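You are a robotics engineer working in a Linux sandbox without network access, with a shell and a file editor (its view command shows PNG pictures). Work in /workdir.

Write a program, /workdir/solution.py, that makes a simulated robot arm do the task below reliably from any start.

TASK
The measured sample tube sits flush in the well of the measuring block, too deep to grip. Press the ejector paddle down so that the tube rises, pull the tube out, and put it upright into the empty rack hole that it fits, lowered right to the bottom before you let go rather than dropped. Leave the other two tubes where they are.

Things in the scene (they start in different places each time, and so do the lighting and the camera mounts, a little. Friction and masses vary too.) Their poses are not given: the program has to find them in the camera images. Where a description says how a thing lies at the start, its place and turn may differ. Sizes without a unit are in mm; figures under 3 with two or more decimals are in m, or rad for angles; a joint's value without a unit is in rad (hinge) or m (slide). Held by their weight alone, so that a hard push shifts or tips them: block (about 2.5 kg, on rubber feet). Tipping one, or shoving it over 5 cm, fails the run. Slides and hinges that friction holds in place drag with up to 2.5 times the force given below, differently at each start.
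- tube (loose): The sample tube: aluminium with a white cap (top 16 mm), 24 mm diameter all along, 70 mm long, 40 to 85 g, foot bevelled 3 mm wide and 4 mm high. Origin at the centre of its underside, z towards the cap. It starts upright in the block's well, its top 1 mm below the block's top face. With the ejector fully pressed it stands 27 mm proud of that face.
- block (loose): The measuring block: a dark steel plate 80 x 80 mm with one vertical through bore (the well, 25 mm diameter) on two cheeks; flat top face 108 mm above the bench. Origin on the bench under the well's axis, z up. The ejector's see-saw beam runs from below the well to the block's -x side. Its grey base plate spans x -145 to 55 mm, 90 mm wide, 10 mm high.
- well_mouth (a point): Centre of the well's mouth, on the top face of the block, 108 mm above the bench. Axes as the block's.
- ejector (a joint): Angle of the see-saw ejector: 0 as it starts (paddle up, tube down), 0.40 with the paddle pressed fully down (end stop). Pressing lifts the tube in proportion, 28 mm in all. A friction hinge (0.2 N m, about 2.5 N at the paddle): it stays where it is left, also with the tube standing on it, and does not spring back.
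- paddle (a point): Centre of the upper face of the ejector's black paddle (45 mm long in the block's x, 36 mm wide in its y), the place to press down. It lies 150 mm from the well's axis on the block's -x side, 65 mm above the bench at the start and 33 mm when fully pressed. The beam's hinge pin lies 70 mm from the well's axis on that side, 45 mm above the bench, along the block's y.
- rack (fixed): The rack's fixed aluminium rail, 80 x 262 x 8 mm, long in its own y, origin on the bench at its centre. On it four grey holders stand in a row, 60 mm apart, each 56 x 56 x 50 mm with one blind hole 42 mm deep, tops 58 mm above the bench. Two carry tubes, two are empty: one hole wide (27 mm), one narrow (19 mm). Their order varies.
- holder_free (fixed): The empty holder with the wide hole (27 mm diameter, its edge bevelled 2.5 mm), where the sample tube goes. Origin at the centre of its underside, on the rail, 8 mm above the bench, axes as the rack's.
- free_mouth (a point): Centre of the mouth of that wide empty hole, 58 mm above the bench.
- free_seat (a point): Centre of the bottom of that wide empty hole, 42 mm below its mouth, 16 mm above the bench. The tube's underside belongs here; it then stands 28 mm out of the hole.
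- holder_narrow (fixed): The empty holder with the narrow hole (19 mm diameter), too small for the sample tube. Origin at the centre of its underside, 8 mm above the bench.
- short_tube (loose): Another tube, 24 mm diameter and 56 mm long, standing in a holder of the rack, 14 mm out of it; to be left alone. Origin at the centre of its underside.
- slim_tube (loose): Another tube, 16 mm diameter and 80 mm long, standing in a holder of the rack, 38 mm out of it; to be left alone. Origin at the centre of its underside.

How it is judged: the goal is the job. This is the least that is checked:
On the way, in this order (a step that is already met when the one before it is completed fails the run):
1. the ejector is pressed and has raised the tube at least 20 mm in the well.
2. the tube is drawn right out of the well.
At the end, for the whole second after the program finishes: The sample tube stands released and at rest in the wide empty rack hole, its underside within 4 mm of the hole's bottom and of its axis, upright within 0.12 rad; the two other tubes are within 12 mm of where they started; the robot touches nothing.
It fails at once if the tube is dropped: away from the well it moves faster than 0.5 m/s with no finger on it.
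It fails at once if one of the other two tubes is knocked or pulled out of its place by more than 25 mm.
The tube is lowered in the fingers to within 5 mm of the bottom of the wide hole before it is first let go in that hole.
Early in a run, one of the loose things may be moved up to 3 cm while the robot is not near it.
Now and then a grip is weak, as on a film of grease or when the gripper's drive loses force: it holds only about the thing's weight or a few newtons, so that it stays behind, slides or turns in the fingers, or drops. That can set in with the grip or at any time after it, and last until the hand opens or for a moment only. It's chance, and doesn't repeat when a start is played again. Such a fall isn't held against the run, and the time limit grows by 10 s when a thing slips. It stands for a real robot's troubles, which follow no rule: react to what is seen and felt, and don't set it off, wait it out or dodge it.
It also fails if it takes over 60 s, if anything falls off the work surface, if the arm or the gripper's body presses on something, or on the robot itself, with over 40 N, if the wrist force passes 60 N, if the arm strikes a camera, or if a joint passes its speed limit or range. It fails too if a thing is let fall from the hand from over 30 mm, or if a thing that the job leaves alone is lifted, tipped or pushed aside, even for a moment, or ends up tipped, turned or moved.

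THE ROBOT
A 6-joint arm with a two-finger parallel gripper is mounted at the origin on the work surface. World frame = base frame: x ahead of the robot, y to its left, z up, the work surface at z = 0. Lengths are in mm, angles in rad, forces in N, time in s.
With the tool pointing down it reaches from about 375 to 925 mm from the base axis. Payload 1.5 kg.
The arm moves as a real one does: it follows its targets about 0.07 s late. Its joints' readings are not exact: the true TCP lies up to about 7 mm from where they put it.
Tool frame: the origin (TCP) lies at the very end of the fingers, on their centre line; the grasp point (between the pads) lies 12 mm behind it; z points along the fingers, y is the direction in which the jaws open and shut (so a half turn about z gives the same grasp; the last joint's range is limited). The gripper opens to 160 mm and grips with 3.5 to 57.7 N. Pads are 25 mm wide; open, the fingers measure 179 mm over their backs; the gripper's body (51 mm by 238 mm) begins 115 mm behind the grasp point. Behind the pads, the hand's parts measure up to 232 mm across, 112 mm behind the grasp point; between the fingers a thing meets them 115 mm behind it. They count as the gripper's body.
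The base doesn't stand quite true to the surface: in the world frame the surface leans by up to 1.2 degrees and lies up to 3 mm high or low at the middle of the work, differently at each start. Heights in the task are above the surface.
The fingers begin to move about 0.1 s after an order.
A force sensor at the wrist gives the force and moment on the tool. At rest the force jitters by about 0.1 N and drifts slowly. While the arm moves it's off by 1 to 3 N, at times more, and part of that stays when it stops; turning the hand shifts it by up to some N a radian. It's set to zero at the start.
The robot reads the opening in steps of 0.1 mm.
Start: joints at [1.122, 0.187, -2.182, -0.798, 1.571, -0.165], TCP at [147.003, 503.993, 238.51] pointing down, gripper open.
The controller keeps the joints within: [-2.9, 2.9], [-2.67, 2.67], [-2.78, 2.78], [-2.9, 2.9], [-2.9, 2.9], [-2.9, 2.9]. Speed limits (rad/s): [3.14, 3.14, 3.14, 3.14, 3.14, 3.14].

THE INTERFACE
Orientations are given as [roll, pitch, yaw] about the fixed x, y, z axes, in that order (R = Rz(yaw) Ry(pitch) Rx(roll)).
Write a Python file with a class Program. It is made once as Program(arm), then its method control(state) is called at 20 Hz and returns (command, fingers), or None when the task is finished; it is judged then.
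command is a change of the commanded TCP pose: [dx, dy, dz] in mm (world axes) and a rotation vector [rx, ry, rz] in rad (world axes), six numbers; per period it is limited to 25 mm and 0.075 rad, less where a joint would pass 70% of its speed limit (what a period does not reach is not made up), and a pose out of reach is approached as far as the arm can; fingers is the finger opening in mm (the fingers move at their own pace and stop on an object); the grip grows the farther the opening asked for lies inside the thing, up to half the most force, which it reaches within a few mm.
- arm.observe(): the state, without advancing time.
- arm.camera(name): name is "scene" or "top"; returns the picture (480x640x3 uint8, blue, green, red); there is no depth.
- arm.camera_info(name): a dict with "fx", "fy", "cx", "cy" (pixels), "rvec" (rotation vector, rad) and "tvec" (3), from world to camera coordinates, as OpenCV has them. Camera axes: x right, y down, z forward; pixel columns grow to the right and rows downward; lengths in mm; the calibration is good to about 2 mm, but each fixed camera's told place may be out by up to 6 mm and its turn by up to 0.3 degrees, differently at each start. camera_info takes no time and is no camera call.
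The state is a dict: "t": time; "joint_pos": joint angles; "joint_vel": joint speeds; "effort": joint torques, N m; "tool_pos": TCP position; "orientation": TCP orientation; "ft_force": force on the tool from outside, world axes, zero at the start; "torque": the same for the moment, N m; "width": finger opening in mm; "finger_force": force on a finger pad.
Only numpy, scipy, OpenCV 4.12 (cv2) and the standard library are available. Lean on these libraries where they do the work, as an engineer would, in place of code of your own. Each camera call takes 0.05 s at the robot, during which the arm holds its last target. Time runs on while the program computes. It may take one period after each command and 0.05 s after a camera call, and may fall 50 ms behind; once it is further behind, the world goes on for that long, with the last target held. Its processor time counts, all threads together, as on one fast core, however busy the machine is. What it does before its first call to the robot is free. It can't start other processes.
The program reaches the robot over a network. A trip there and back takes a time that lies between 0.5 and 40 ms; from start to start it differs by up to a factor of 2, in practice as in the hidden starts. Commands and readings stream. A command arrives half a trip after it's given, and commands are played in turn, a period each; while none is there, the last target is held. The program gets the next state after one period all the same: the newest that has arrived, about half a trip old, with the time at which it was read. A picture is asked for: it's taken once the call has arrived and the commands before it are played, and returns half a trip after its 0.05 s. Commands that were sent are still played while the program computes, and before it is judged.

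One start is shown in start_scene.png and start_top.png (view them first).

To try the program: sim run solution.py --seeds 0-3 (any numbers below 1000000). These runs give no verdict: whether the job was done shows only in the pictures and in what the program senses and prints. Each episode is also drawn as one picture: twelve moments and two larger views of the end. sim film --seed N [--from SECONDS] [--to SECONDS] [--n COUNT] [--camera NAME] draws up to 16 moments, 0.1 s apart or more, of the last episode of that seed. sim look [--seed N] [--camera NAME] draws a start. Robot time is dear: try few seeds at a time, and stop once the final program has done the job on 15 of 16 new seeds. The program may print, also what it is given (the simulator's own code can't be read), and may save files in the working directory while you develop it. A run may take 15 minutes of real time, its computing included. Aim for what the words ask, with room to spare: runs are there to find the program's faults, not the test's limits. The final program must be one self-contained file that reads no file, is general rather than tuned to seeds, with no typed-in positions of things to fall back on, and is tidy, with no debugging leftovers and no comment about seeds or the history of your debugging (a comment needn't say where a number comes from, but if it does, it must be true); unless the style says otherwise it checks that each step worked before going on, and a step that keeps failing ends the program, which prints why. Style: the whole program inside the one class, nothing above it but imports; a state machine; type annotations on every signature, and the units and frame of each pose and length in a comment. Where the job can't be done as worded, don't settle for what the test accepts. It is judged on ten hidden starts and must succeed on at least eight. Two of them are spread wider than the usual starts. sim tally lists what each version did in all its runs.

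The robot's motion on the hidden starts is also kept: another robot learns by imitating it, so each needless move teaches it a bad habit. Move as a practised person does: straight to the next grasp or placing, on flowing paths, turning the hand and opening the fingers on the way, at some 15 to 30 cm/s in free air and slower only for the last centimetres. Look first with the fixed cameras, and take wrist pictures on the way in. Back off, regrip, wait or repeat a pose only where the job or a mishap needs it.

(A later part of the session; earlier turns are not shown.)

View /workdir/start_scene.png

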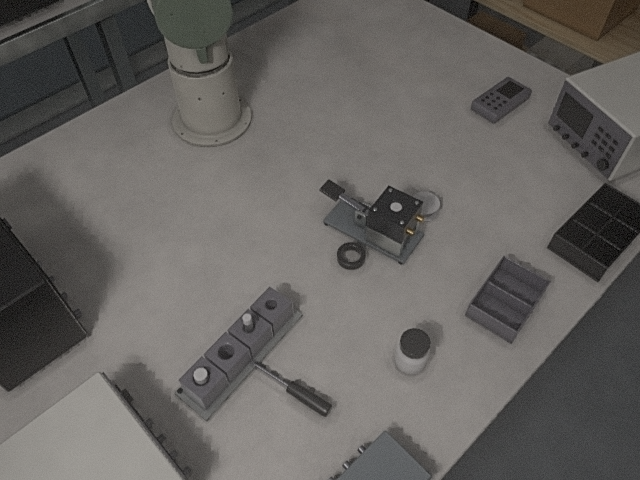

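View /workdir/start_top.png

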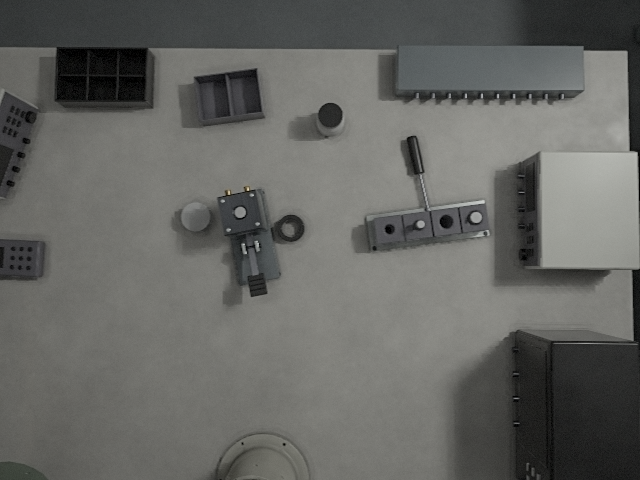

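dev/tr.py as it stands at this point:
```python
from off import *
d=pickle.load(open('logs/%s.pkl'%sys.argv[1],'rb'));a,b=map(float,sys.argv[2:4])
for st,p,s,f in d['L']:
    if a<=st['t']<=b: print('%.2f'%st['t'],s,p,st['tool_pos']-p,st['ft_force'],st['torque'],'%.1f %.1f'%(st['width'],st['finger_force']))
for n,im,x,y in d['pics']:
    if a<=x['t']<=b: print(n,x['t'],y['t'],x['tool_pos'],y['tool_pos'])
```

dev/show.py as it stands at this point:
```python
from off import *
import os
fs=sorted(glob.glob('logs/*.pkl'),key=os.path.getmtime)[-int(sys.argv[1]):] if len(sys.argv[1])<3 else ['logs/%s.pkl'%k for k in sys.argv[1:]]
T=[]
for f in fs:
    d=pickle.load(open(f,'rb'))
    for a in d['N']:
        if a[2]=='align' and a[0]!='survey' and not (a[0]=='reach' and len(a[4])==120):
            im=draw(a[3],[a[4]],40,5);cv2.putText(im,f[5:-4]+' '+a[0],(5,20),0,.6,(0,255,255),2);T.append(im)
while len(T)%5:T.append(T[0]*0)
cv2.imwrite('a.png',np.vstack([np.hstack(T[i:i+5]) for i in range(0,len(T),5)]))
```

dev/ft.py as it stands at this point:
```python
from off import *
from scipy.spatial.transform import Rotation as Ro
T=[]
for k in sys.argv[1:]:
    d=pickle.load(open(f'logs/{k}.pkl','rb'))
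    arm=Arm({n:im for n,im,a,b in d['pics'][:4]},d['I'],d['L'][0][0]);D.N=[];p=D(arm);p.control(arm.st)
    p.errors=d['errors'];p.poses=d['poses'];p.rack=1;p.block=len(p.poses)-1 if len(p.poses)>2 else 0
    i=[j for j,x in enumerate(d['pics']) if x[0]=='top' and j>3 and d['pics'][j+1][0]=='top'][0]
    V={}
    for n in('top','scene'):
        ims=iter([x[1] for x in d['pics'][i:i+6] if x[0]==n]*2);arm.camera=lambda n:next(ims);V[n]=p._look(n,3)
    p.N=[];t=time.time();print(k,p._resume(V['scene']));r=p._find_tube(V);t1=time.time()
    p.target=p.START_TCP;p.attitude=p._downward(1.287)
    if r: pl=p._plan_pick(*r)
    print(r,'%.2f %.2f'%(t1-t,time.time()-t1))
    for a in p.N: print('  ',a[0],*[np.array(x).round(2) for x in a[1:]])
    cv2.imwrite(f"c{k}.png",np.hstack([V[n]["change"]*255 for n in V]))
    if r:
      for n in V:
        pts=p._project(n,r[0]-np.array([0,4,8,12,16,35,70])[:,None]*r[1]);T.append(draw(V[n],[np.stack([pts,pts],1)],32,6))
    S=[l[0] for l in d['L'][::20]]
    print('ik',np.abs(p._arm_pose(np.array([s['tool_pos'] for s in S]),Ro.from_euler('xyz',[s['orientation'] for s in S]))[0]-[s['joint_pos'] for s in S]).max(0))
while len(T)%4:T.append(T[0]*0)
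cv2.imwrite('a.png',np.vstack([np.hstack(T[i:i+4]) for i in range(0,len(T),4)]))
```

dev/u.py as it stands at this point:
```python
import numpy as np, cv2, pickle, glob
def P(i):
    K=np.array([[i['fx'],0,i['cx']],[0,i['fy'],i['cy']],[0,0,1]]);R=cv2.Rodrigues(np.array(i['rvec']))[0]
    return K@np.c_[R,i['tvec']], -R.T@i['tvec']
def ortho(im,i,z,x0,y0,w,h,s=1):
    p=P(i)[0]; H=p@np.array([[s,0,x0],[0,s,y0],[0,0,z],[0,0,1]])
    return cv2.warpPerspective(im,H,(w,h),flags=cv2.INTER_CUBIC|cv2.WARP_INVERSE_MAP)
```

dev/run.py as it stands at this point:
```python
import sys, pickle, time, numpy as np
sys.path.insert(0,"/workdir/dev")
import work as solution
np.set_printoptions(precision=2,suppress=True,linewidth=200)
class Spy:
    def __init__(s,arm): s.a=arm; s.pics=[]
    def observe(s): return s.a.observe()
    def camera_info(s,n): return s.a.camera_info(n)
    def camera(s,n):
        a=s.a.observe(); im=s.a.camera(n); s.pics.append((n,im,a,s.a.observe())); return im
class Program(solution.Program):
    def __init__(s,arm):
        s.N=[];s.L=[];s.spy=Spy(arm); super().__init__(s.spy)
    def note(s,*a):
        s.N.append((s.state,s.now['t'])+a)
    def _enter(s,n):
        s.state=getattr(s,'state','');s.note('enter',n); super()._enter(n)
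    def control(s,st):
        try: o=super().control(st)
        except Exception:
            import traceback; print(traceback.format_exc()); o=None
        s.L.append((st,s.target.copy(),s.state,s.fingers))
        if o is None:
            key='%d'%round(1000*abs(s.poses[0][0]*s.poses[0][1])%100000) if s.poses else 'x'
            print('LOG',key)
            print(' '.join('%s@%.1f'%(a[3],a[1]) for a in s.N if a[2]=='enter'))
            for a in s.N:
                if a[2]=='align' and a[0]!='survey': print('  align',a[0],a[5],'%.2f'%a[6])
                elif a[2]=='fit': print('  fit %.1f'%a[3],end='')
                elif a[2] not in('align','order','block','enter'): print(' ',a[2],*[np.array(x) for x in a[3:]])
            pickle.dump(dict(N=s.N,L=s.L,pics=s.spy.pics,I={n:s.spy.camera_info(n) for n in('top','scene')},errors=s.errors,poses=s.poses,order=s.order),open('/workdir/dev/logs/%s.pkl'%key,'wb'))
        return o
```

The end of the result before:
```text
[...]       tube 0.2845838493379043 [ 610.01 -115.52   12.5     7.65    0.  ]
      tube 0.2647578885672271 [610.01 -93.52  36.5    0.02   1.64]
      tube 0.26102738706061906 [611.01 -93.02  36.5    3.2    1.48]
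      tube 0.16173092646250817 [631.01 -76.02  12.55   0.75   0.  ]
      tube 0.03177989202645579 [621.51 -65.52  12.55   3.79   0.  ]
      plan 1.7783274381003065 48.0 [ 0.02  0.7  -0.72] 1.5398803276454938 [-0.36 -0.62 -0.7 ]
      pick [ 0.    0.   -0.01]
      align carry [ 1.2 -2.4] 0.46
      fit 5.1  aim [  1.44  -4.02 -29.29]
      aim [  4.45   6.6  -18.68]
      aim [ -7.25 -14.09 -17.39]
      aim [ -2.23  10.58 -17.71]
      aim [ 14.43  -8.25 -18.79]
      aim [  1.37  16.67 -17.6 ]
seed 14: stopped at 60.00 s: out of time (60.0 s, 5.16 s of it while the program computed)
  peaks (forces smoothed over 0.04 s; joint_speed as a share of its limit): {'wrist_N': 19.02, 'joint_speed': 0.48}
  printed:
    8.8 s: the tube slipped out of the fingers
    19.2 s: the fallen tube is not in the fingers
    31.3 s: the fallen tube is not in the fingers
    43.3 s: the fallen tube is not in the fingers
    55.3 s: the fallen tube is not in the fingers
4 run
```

```bash
cd /workdir; sim film --seed 11 --from 15 --to 19 --n 12; sim film --seed 14 --from 16 --to 20 --n 12; cd dev; python3 tr.py 7406 19 25.2 | awk 'NR%2'; python3 show.py 7406
```

View /workdir/dev/a.png

```text
picture: /workdir/pics/part_0_11.png
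picture: /workdir/pics/part_1_14.png
19.01 pick [ 607.7  -135.99   76.46] [-1.18  0.3  26.91] [ 1.48 -1.18 -0.75] [-0.9   0.05 -0.02] 48.0 0.0
19.11 pick [ 607.7  -135.99   55.47] [-0.77  0.09 25.01] [2.03 0.29 0.38] [-0.9   0.04 -0.03] 48.0 0.0
19.21 pick [ 607.7  -135.99   39.83] [-1.19  0.27 18.38] [ 2.32 -0.4   0.6 ] [-0.94  0.04 -0.02] 48.0 0.0
19.31 pick [ 607.7  -135.99   31.18] [-2.02  0.87  8.84] [ 1.6  -0.89  0.86] [-0.98  0.05 -0.02] 48.0 0.0
19.41 pick [ 607.7  -135.99   28.29] [-2.1   1.07  1.4 ] [ 1.25  0.45 -1.45] [-0.98  0.06 -0.01] 48.0 0.0
19.51 pick [ 607.7  -135.99   26.85] [-1.15  0.7   0.28] [ 1.1  -0.27 -0.56] [-0.84  0.09  0.03] 48.0 0.2
19.61 pick [ 607.7  -135.99   24.65] [ 0.3  -0.11  3.21] [ 2.07 -0.65  0.43] [-0.88  0.04 -0.03] 48.0 0.0
19.71 pick [ 607.7  -135.99   22.45] [ 1.   -0.48  4.2 ] [ 1.31 -1.26  1.15] [-0.73  0.06  0.01] 48.0 0.5
19.81 pick [ 607.7  -135.99   20.25] [1.1  0.29 4.03] [1.62 0.07 2.46] [-0.27 -0.02  0.03] 48.0 1.3
19.91 pick [ 607.7  -135.99   18.05] [0.79 0.12 3.54] [1.2  0.33 2.06] [-0.39 -0.02  0.01] 48.0 1.1
20.01 pick [ 607.7  -135.99   15.85] [-0.16 -0.02  2.62] [ 1.86 -0.01  0.75] [-0.66  0.04  0.02] 48.0 0.5
20.11 pick [ 607.7  -135.99   13.65] [-0.28 -0.01  2.47] [ 0.93 -0.45  0.61] [-0.67  0.06  0.03] 48.0 0.5
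20.21 pick [ 607.7  -135.99   11.94] [ 0.08 -0.01  2.26] [ 0.44 -0.3   3.23] [-0.32  0.09  0.12] 48.0 1.4
20.31 pick [ 607.7  -135.99   11.94] [ 0.16 -0.24  0.33] [ 1.04 -0.38  1.52] [-0.54  0.05  0.06] 48.0 0.9
20.41 pick [ 607.7  -135.99   11.94] [-0.68 -0.07 -0.78] [ 1.77 -0.84 -0.59] [-0.92  0.06 -0.02] 44.7 0.0
20.51 pick [ 607.71 -136.     11.94] [-0.15 -0.3  -0.41] [ 2.38 -1.18 -0.16] [-0.95 -0.02 -0.1 ] 27.7 0.2
20.61 carry [ 607.71 -136.     13.18] [-0.28 -0.18 -1.72] [ 1.79 -0.72 -0.2 ] [-0.87  0.07 -0.02] 22.2 28.8
20.71 carry [ 607.71 -136.     18.65] [-0.41 -0.21 -6.87] [ 1.94 -1.19 -1.12] [-1.    0.05 -0.03] 22.2 28.8
20.81 carry [ 607.71 -136.     29.31] [ -0.44  -0.29 -13.63] [ 1.8  -0.34 -2.74] [-1.06  0.04 -0.04] 22.2 28.8
20.91 carry [ 607.71 -136.     42.31] [ -0.61  -1.51 -16.84] [ 1.95 -1.33 -1.69] [-1.09  0.06 -0.03] 22.2 28.8
21.01 carry [ 607.71 -136.     55.45] [ -0.14  -1.7  -15.96] [ 1.85 -1.21 -1.72] [-0.97  0.05 -0.03] 22.2 28.8
21.11 carry [ 607.71 -136.     68.59] [  0.29  -1.88 -14.98] [ 1.95 -1.36  0.21] [-0.94  0.05 -0.04] 22.2 28.8
21.21 carry [ 607.71 -136.     81.72] [  0.03  -1.61 -14.8 ] [ 3.27 -0.21 -1.57] [-0.86  0.04 -0.02] 22.2 28.8
21.31 carry [ 607.71 -136.     94.86] [ -0.13  -1.4  -14.68] [ 2.15  0.05 -1.79] [-0.78  0.03 -0.03] 22.2 28.8
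21.41 carry [ 607.71 -136.    108.  ] [ -0.25  -1.19 -14.52] [ 0.14 -1.45 -0.49] [-0.68  0.03 -0.03] 22.2 28.8
21.51 carry [ 607.71 -136.    121.13] [ -0.28  -0.9  -14.34] [ 1.32 -1.97 -2.08] [-0.56 -0.   -0.03] 22.2 28.8
21.61 carry [ 607.71 -136.    134.27] [ -0.38  -0.56 -14.23] [ 1.56 -1.42 -1.24] [-0.43 -0.03 -0.04] 22.2 28.8
21.71 carry [ 607.71 -136.    147.4 ] [ -0.41  -0.17 -14.13] [ 2.38 -0.69 -0.67] [-0.29 -0.06 -0.05] 22.2 28.8
21.81 carry [ 607.71 -136.    160.54] [ -0.56   0.27 -14.23] [ 2.52 -0.54 -0.34] [-0.15 -0.11 -0.05] 22.2 28.8
21.91 carry [ 607.41 -136.    173.66] [ -0.71   0.88 -14.64] [ 1.03  0.08 -0.96] [-0.   -0.15 -0.05] 22.2 28.8
22.01 carry [ 603.88 -135.99  185.73] [  2.84   1.22 -13.62] [ 2.77 -0.36  0.5 ] [ 0.15 -0.23 -0.05] 22.2 28.8
22.11 carry [ 595.04 -135.95  193.7 ] [ 9.86  1.7  -9.03] [ 3.8  -1.19 -0.51] [ 0.29 -0.31 -0.04] 22.2 28.8
22.21 carry [ 582.73 -135.91  195.75] [15.58  1.63 -1.2 ] [ 4.   -0.22 -0.31] [ 0.38 -0.33 -0.04] 22.2 28.8
22.31 carry [ 569.71 -135.86  194.15] [17.73  1.29  4.88] [ 2.99 -1.09  1.23] [ 0.45 -0.35 -0.03] 22.2 28.8
22.41 carry [ 556.73 -135.81  192.16] [16.51  1.87  4.76] [ 1.58  0.93 -0.6 ] [ 0.63 -0.41 -0.06] 22.2 28.8
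22.51 carry [ 543.75 -135.76  190.16] [15.94  2.08  4.28] [1.81 1.68 0.06] [ 0.71 -0.45 -0.05] 22.2 28.8
22.61 carry [ 530.86 -135.72  187.69] [16.01  2.07  4.6 ] [ 2.19  0.09 -0.66] [ 0.76 -0.49 -0.05] 22.2 28.8
22.71 carry [ 519.09 -135.67  182.03] [15.02  2.08  7.48] [ 3.56  1.45 -1.76] [ 0.81 -0.52 -0.05] 22.2 28.8
22.81 carry [ 510.62 -135.64  172.14] [11.62  2.06 13.14] [ 1.69  0.94 -0.99] [ 0.84 -0.53 -0.06] 22.2 28.8
22.91 carry [ 506.88 -135.63  159.76] [ 6.21  1.62 17.61] [ 1.7  -0.22 -0.45] [ 0.84 -0.49 -0.08] 22.2 28.8
23.01 carry [ 506.4  -135.63  149.12] [ 0.85  1.33 14.84] [ 1.35  0.31 -1.4 ] [ 0.88 -0.52 -0.08] 22.2 28.9
23.11 carry [ 506.4  -135.63  143.65] [-1.19  1.49  7.7 ] [ 3.4   1.4  -2.01] [ 0.93 -0.56 -0.07] 22.2 28.9
23.21 carry [ 506.4  -135.63  142.41] [-0.87  0.83  1.58] [ 1.78  0.06 -2.14] [ 0.93 -0.6  -0.04] 22.2 28.8
23.38 insert [ 506.74 -136.56  139.31] [0.21 1.18 3.6 ] [ 1.91  0.45 -1.44] [ 0.85 -0.54 -0.05] 22.2 28.8
23.48 insert [ 507.32 -138.17  133.04] [1.09 2.42 8.98] [ 2.43  0.37 -0.57] [ 0.84 -0.52 -0.04] 22.2 28.8
23.57 insert [ 507.71 -139.27  126.51] [0.95 1.97 9.53] [ 1.36  0.15 -0.56] [ 0.85 -0.56 -0.03] 22.2 28.8
23.68 insert [ 507.84 -139.65  120.17] [-0.43  0.94  7.47] [ 1.86 -0.11 -1.87] [ 0.89 -0.56 -0.05] 22.2 28.8
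23.77 insert [ 507.84 -139.65  117.02] [-0.37  0.11  3.78] [ 2.46 -0.29 -1.22] [ 0.87 -0.57 -0.03] 22.2 28.8
23.88 insert [ 507.84 -139.65  114.82] [-0.89  0.15  1.36] [ 1.46  0.07 -1.9 ] [ 0.92 -0.56 -0.06] 22.2 28.8
23.98 insert [ 507.82 -139.63  112.62] [ 0.51 -0.4   3.05] [1.23 0.65 1.63] [ 0.55 -0.19 -0.14] 22.2 28.9
24.07 insert [ 507.66 -139.56  115.22] [ 2.03 -1.51  0.3 ] [0.74 1.93 8.41] [-0.38  0.76 -0.45] 22.2 28.9
24.18 insert [ 507.55 -139.49  114.9 ] [ 2.1  -1.76  0.65] [ 2.13 -0.27  3.92] [-0.07 -0.29  0.17] 22.2 28.9
24.27 insert [ 507.55 -139.49  112.7 ] [ 1.18 -0.37  2.96] [1.9  0.74 0.98] [ 0.52 -0.39 -0.01] 22.2 28.9
24.38 insert [ 507.47 -139.4   115.25] [ 1.64 -1.41  0.3 ] [1.32 2.14 9.11] [-0.4   0.63 -0.35] 22.2 28.9
24.48 insert [ 507.39 -139.32  114.9 ] [ 1.77 -1.87  0.69] [ 2.65 -0.12  5.44] [-0.23 -0.19  0.15] 22.2 28.9
24.57 insert [ 507.39 -139.32  114.13] [ 0.88 -0.62  1.48] [2.51 0.68 2.52] [ 0.29 -0.3   0.02] 22.2 28.9
24.68 insert [ 507.39 -139.32  116.56] [ 0.91 -1.31 -0.99] [1.38 1.67 8.19] [-0.37  0.51 -0.29] 22.2 28.9
24.77 insert [ 507.39 -139.32  122.8 ] [ 0.34 -0.77 -7.15] [ 3.42 -0.31  1.89] [ 0.29 -0.5   0.18] 22.2 28.9
24.88 insert [ 507.39 -139.32  129.05] [ -3.36   0.95 -11.22] [ 0.97  0.15 -2.05] [ 0.97 -0.54 -0.12] 22.2 28.9
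24.98 insert [ 507.39 -139.32  131.48] [-1.16  0.06 -4.76] [ 2.43  1.1  -0.39] [ 0.8  -0.54 -0.02] 22.2 28.8
25.07 insert [ 508.12 -138.23  131.34] [ 0.31 -1.2   1.04] [2.13 1.27 0.36] [ 0.81 -0.55 -0.01] 22.2 28.9
25.18 insert [ 510.32 -134.96  128.83] [-3.   -4.15  3.14] [ 1.22 -0.28 -0.71] [ 0.85 -0.51 -0.07] 22.2 28.9
```

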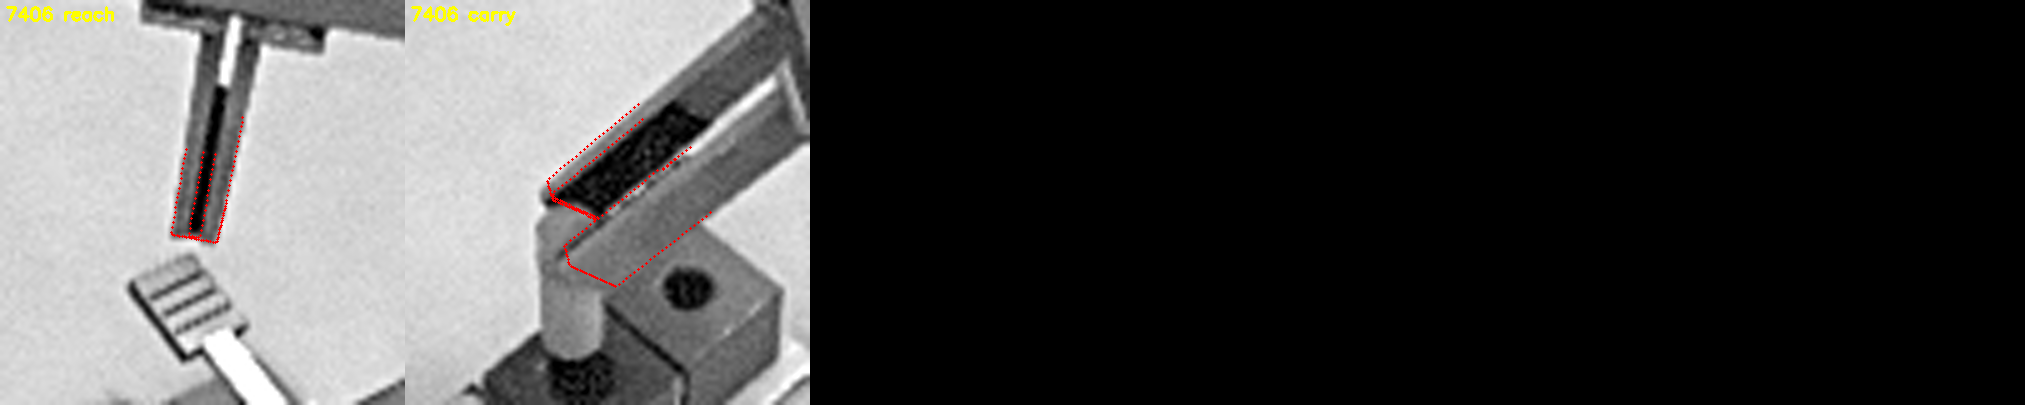

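View /workdir/pics/part_0_11.png

```bash
cd /workdir/dev; python3 ft.py 7406 59257 >/dev/null 2>&1; python3 -c "
from u import *
R=[]
for k in (7406,59257):
    d=pickle.load(open(f'logs/{k}.pkl','rb'));p=d['pics']
    R.append(np.hstack([p[i][1] for i in(5,8,11)]))
a=cv2.imread('a.png');R.append(np.pad(a,((0,0),(0,1920-a.shape[1]),(0,0))))
cv2.imwrite('a.png',np.vstack(R))"
```

View /workdir/dev/a.png

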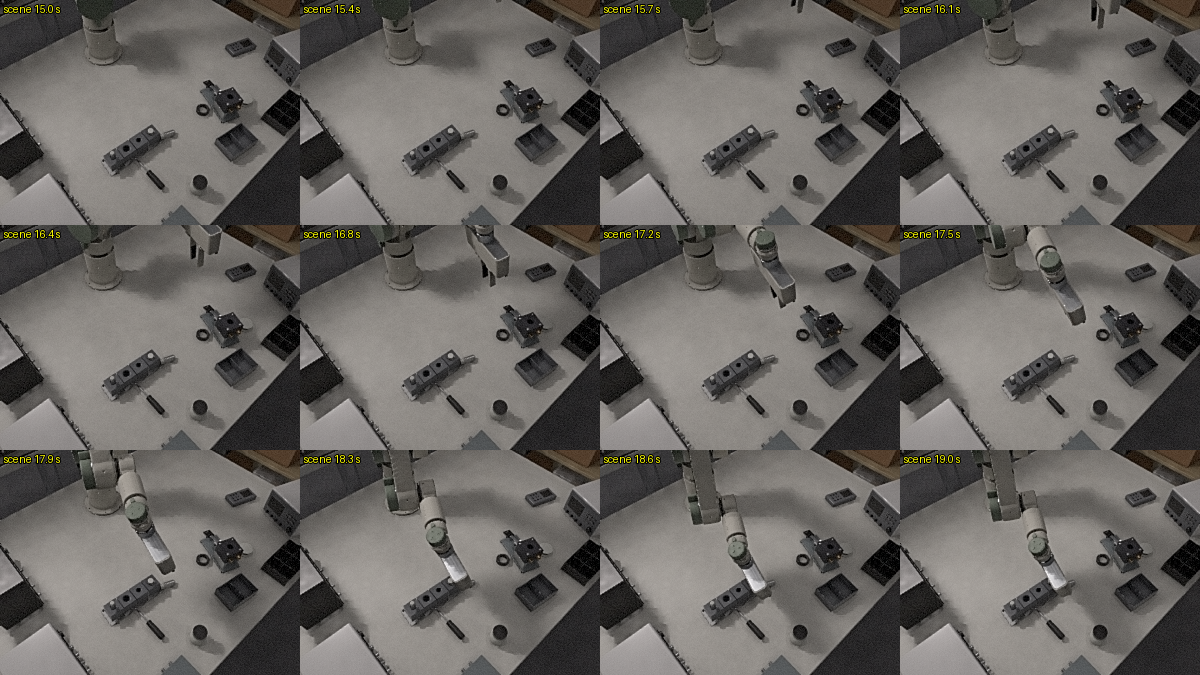

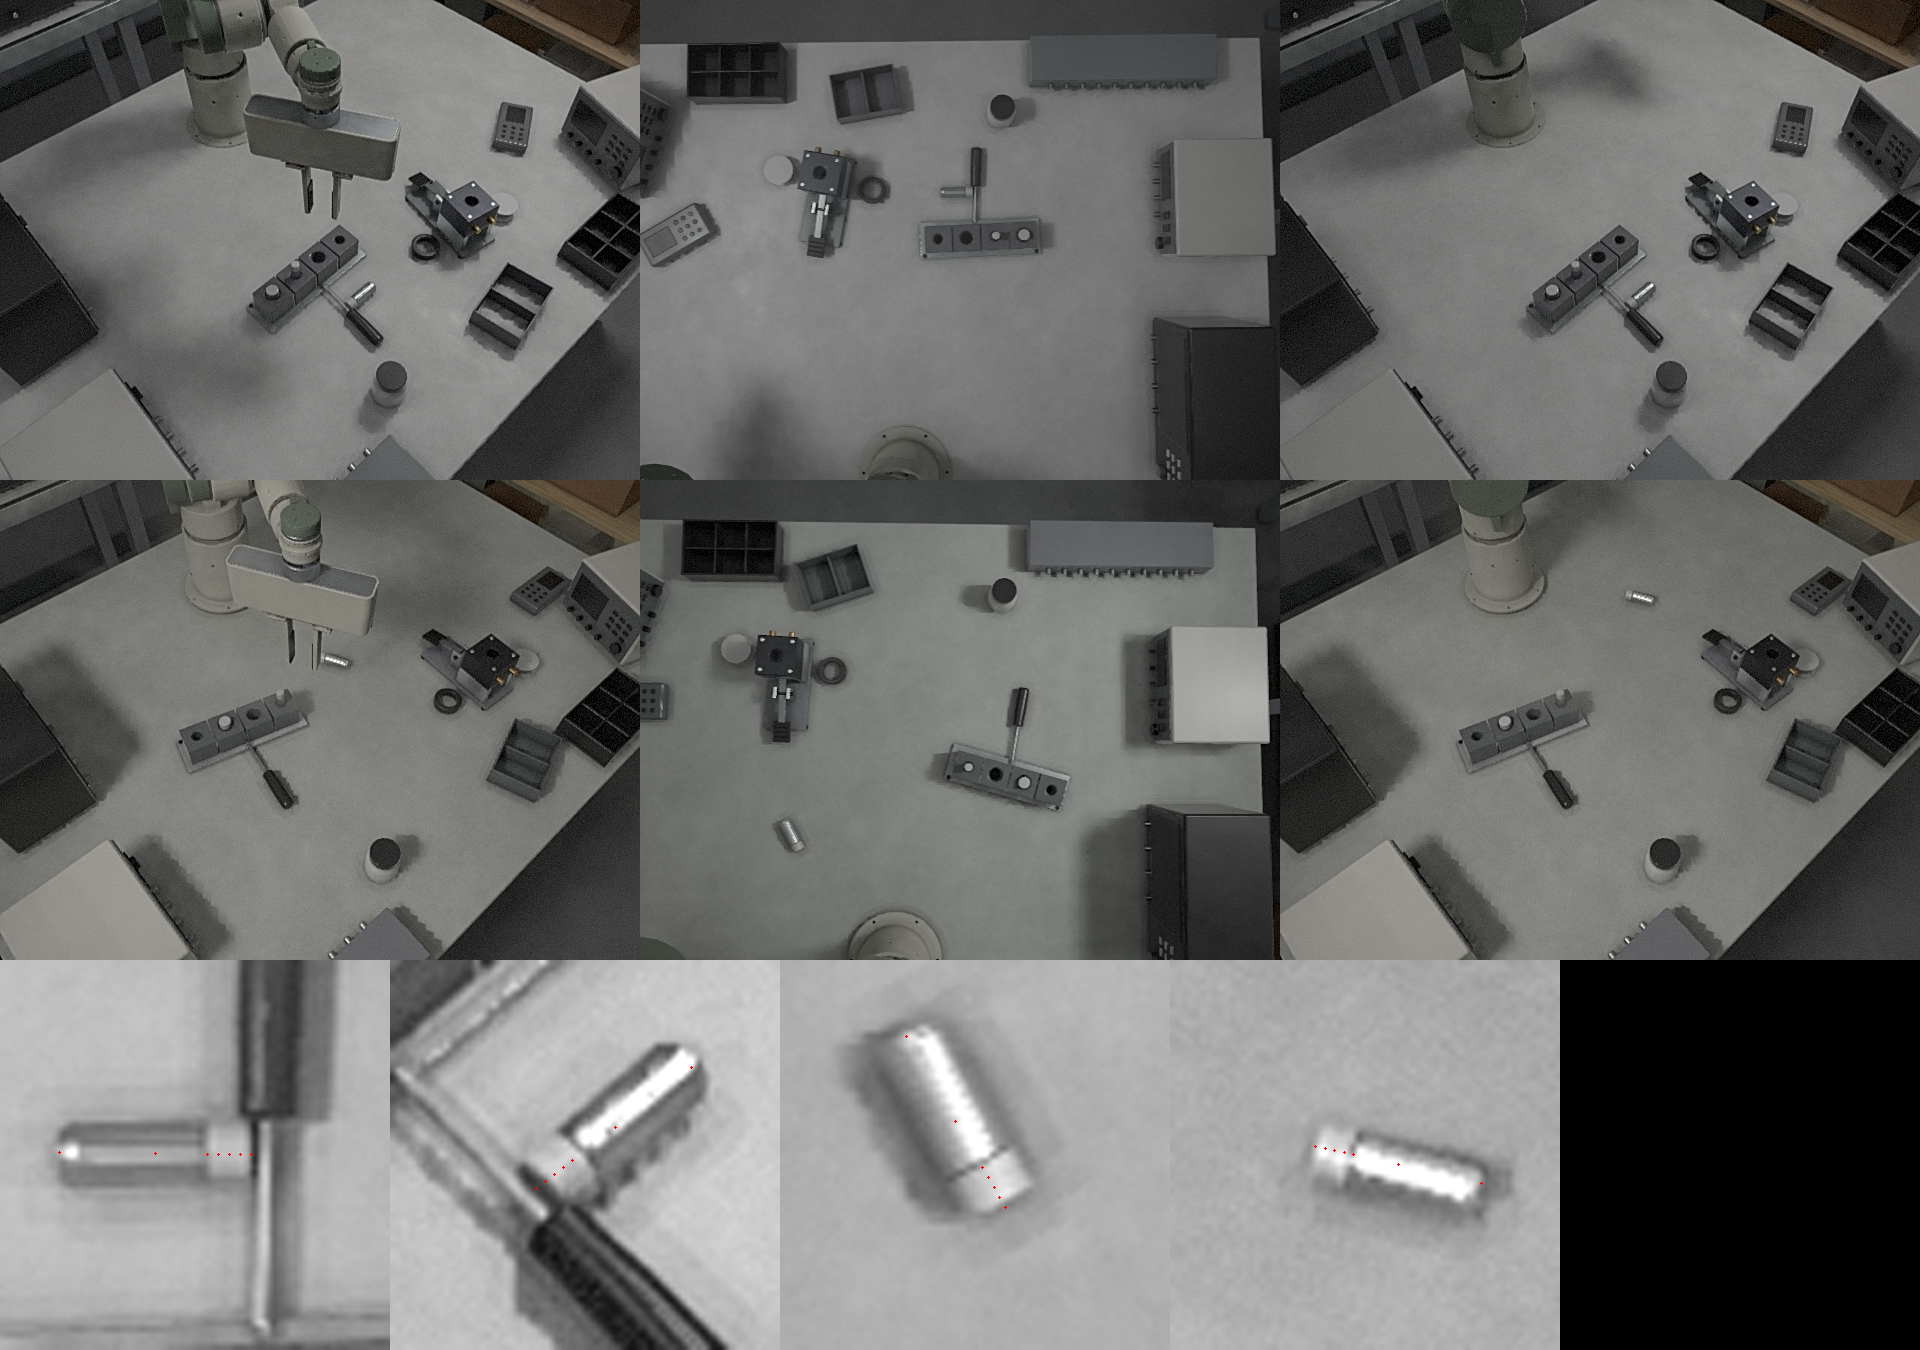

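```bash
cd /workdir/dev; python3 - <<'E'
s=open('run.py').read()
s=s.replace("        if o is None:\n","        if s.tries['search']>getattr(s,'maxs',2): o=None\n        if o is None:\n            H=np.array([(l[0]['finger_force'],l[0]['width']) for l in s.L if l[2] in('carry','insert')]+[(28.8,23)]);print('hold',H.min(0),H.max(0))\n")
s=s.replace("elif a[2]=='fit': print('  fit %.1f'%a[3],end='')","elif a[2]=='fit': pass").replace("*[np.array(x) for x in a[3:]]","*[np.array(x).round(2) for x in (a[3:] if a[2]!='press' else a[3:7])]")
open('run.py','w').write(s)
E
cd ..; sim run dev/run.py --seeds 15-22 | grep -v -e drawn -e printed | sed 's/(forces.*limit)//'
```

```text
seed 15: ran (13.9 s, 0.29 s of it while the program computed)
  peaks : {'wrist_N': 19.65, 'joint_speed': 0.35}
    hold [28.8  22.88] [28.84 23.  ]
    LOG 13443
    survey@0.0 reach@0.2 press@3.0 grasp@4.7 carry@6.9 insert@9.3 release@11.4 done@12.5
      align reach [ 0.2 -0.2] 0.68
      align reach [-0.8 -0.2] 0.44
      press 70.51 70.75 37.51 13.8
      grip [-0.68  0.01 -0.5 ] [-0.24  0.   49.5 ]
      align carry [-1.4 -0.2] 0.56
      aim [  1.71   1.94 -28.29]
      seat 42.98 [ -0.13  -1.21 -42.98]
      cap 27.0 0.55
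seed 16: ran (14.89 s, 0.22 s of it while the program computed)
  peaks : {'wrist_N': 15.13, 'joint_speed': 0.35}
    hold [28.8  22.88] [28.82 23.  ]
    LOG 86896
    survey@0.0 reach@0.2 press@2.8 grasp@4.5 carry@6.7 insert@10.5 release@12.5 done@13.6
      align reach [0. 0.] 0.65
      align reach [-0.6  0.6] 0.54
      press 67.51 67.29 34.04 11.28
      grip [ 0.06  0.01 -0.01] [ 0.   -0.   49.99]
      align carry [-2.8 -1.2] 0.39
      aim [  3.77   1.94 -29.91]
      seat 39.75 [  1.99  -2.93 -39.75]
      cap 25.0 0.61
seed 17: stopped at 11.97 s: the force at the wrist passed 60 N (11.97 s, 0.22 s of it while the program computed)
  peaks : {'wrist_N': 63.27, 'joint_speed': 0.38}
seed 18: ran (13.8 s, 0.28 s of it while the program computed)
  peaks : {'wrist_N': 18.71, 'joint_speed': 0.38}
    hold [28.8  22.88] [28.85 23.  ]
    LOG 35034
    survey@0.0 reach@0.2 press@2.9 grasp@4.6 carry@6.8 insert@9.2 release@11.3 done@12.4
      align reach [ 0.  -0.4] 0.55
      align reach [1.  1.6] 0.64
      press 69.38 71.38 37.41 14.21
      grip [ 0.07  0.09 -0.  ] [-0.05 -0.   50.  ]
      align carry [-1.6 -1. ] 0.66
      aim [  2.99   1.11 -28.77]
      seat 42.46 [  1.48  -1.47 -42.46]
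      cap 27.0 0.66
seed 19: ran (14.22 s, 0.24 s of it while the program computed)
  peaks : {'wrist_N': 14.11, 'joint_speed': 0.43}
    hold [28.8  22.88] [28.83 23.  ]
    LOG 45613
    survey@0.0 reach@0.2 press@3.4 grasp@5.0 carry@7.2 insert@9.6 release@11.8 done@12.9
      align reach [ 0.  -0.4] 0.64
      align reach [-0.6 -0.6] 0.55
      press 67.2 68.98 34.95 9.44
      grip [-0.06  0.26 -0.  ] [-0.25 -0.   50.  ]
      align carry [-1.2 -1. ] 0.58
      aim [  2.32   0.55 -28.72]
      seat 45.11 [  0.48  -0.38 -45.11]
      cap 27.0 0.73
seed 20: ran (14.73 s, 0.22 s of it while the program computed)
  peaks : {'wrist_N': 18.88, 'joint_speed': 0.38}
    hold [28.8  22.88] [28.85 23.  ]
    LOG 47077
    survey@0.0 reach@0.2 press@3.6 grasp@5.3 carry@7.5 insert@10.2 release@12.3 done@13.4
      align reach [ 0.  -0.2] 0.63
      align reach [-3.  0.] 0.60
      press 67.74 67.33 33.62 13.46
      grip [-0.35  0.11 -0.26] [-0.27  0.   49.74]
      align carry [-1.6  0.4] 0.61
      aim [  1.14   2.07 -28.23]
      seat 42.38 [  1.02  -1.2  -42.38]
      cap 30.0 0.61
seed 21: ran (13.76 s, 0.29 s of it while the program computed)
  peaks : {'wrist_N': 19.31, 'joint_speed': 0.35}
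    hold [28.8  22.74] [31.88 23.  ]
    LOG 38751
    survey@0.0 reach@0.2 press@3.1 grasp@4.8 carry@7.0 insert@9.3 release@11.3 done@12.4
      align reach [0.2 0. ] 0.67
      align reach [ 0.8 -1. ] 0.68
      press 66.58 66.25 32.65 12.8
      grip [-0.11  0.04 -0.12] [-0.08  0.   49.88]
      align carry [-1.6 -0.2] 0.67
      aim [  1.8   1.5 -28.3]
      seat 39.95 [  0.76  -2.1  -39.95]
      cap 25.0 0.43
seed 22: ran (14.27 s, 0.25 s of it while the program computed)
  peaks : {'wrist_N': 20.56, 'joint_speed': 0.4}
    hold [28.8  22.74] [28.85 23.  ]
    LOG 76891
    survey@0.0 reach@0.2 press@2.9 grasp@4.5 carry@6.7 insert@9.9 release@11.9 done@13.0
      align reach [0. 0.] 0.59
      align reach [-1.8 -1.2] 0.61
      press 65.91 63.0 31.6 14.94
      grip [ 0.02  0.21 -0.02] [-0.17 -0.   49.98]
      align carry [-2.8 -2. ] 0.48
      aim [  4.95   1.62 -30.46]
      seat 39.74 [  0.72  -2.88 -39.74]
      cap 26.0 0.5
8 run
```

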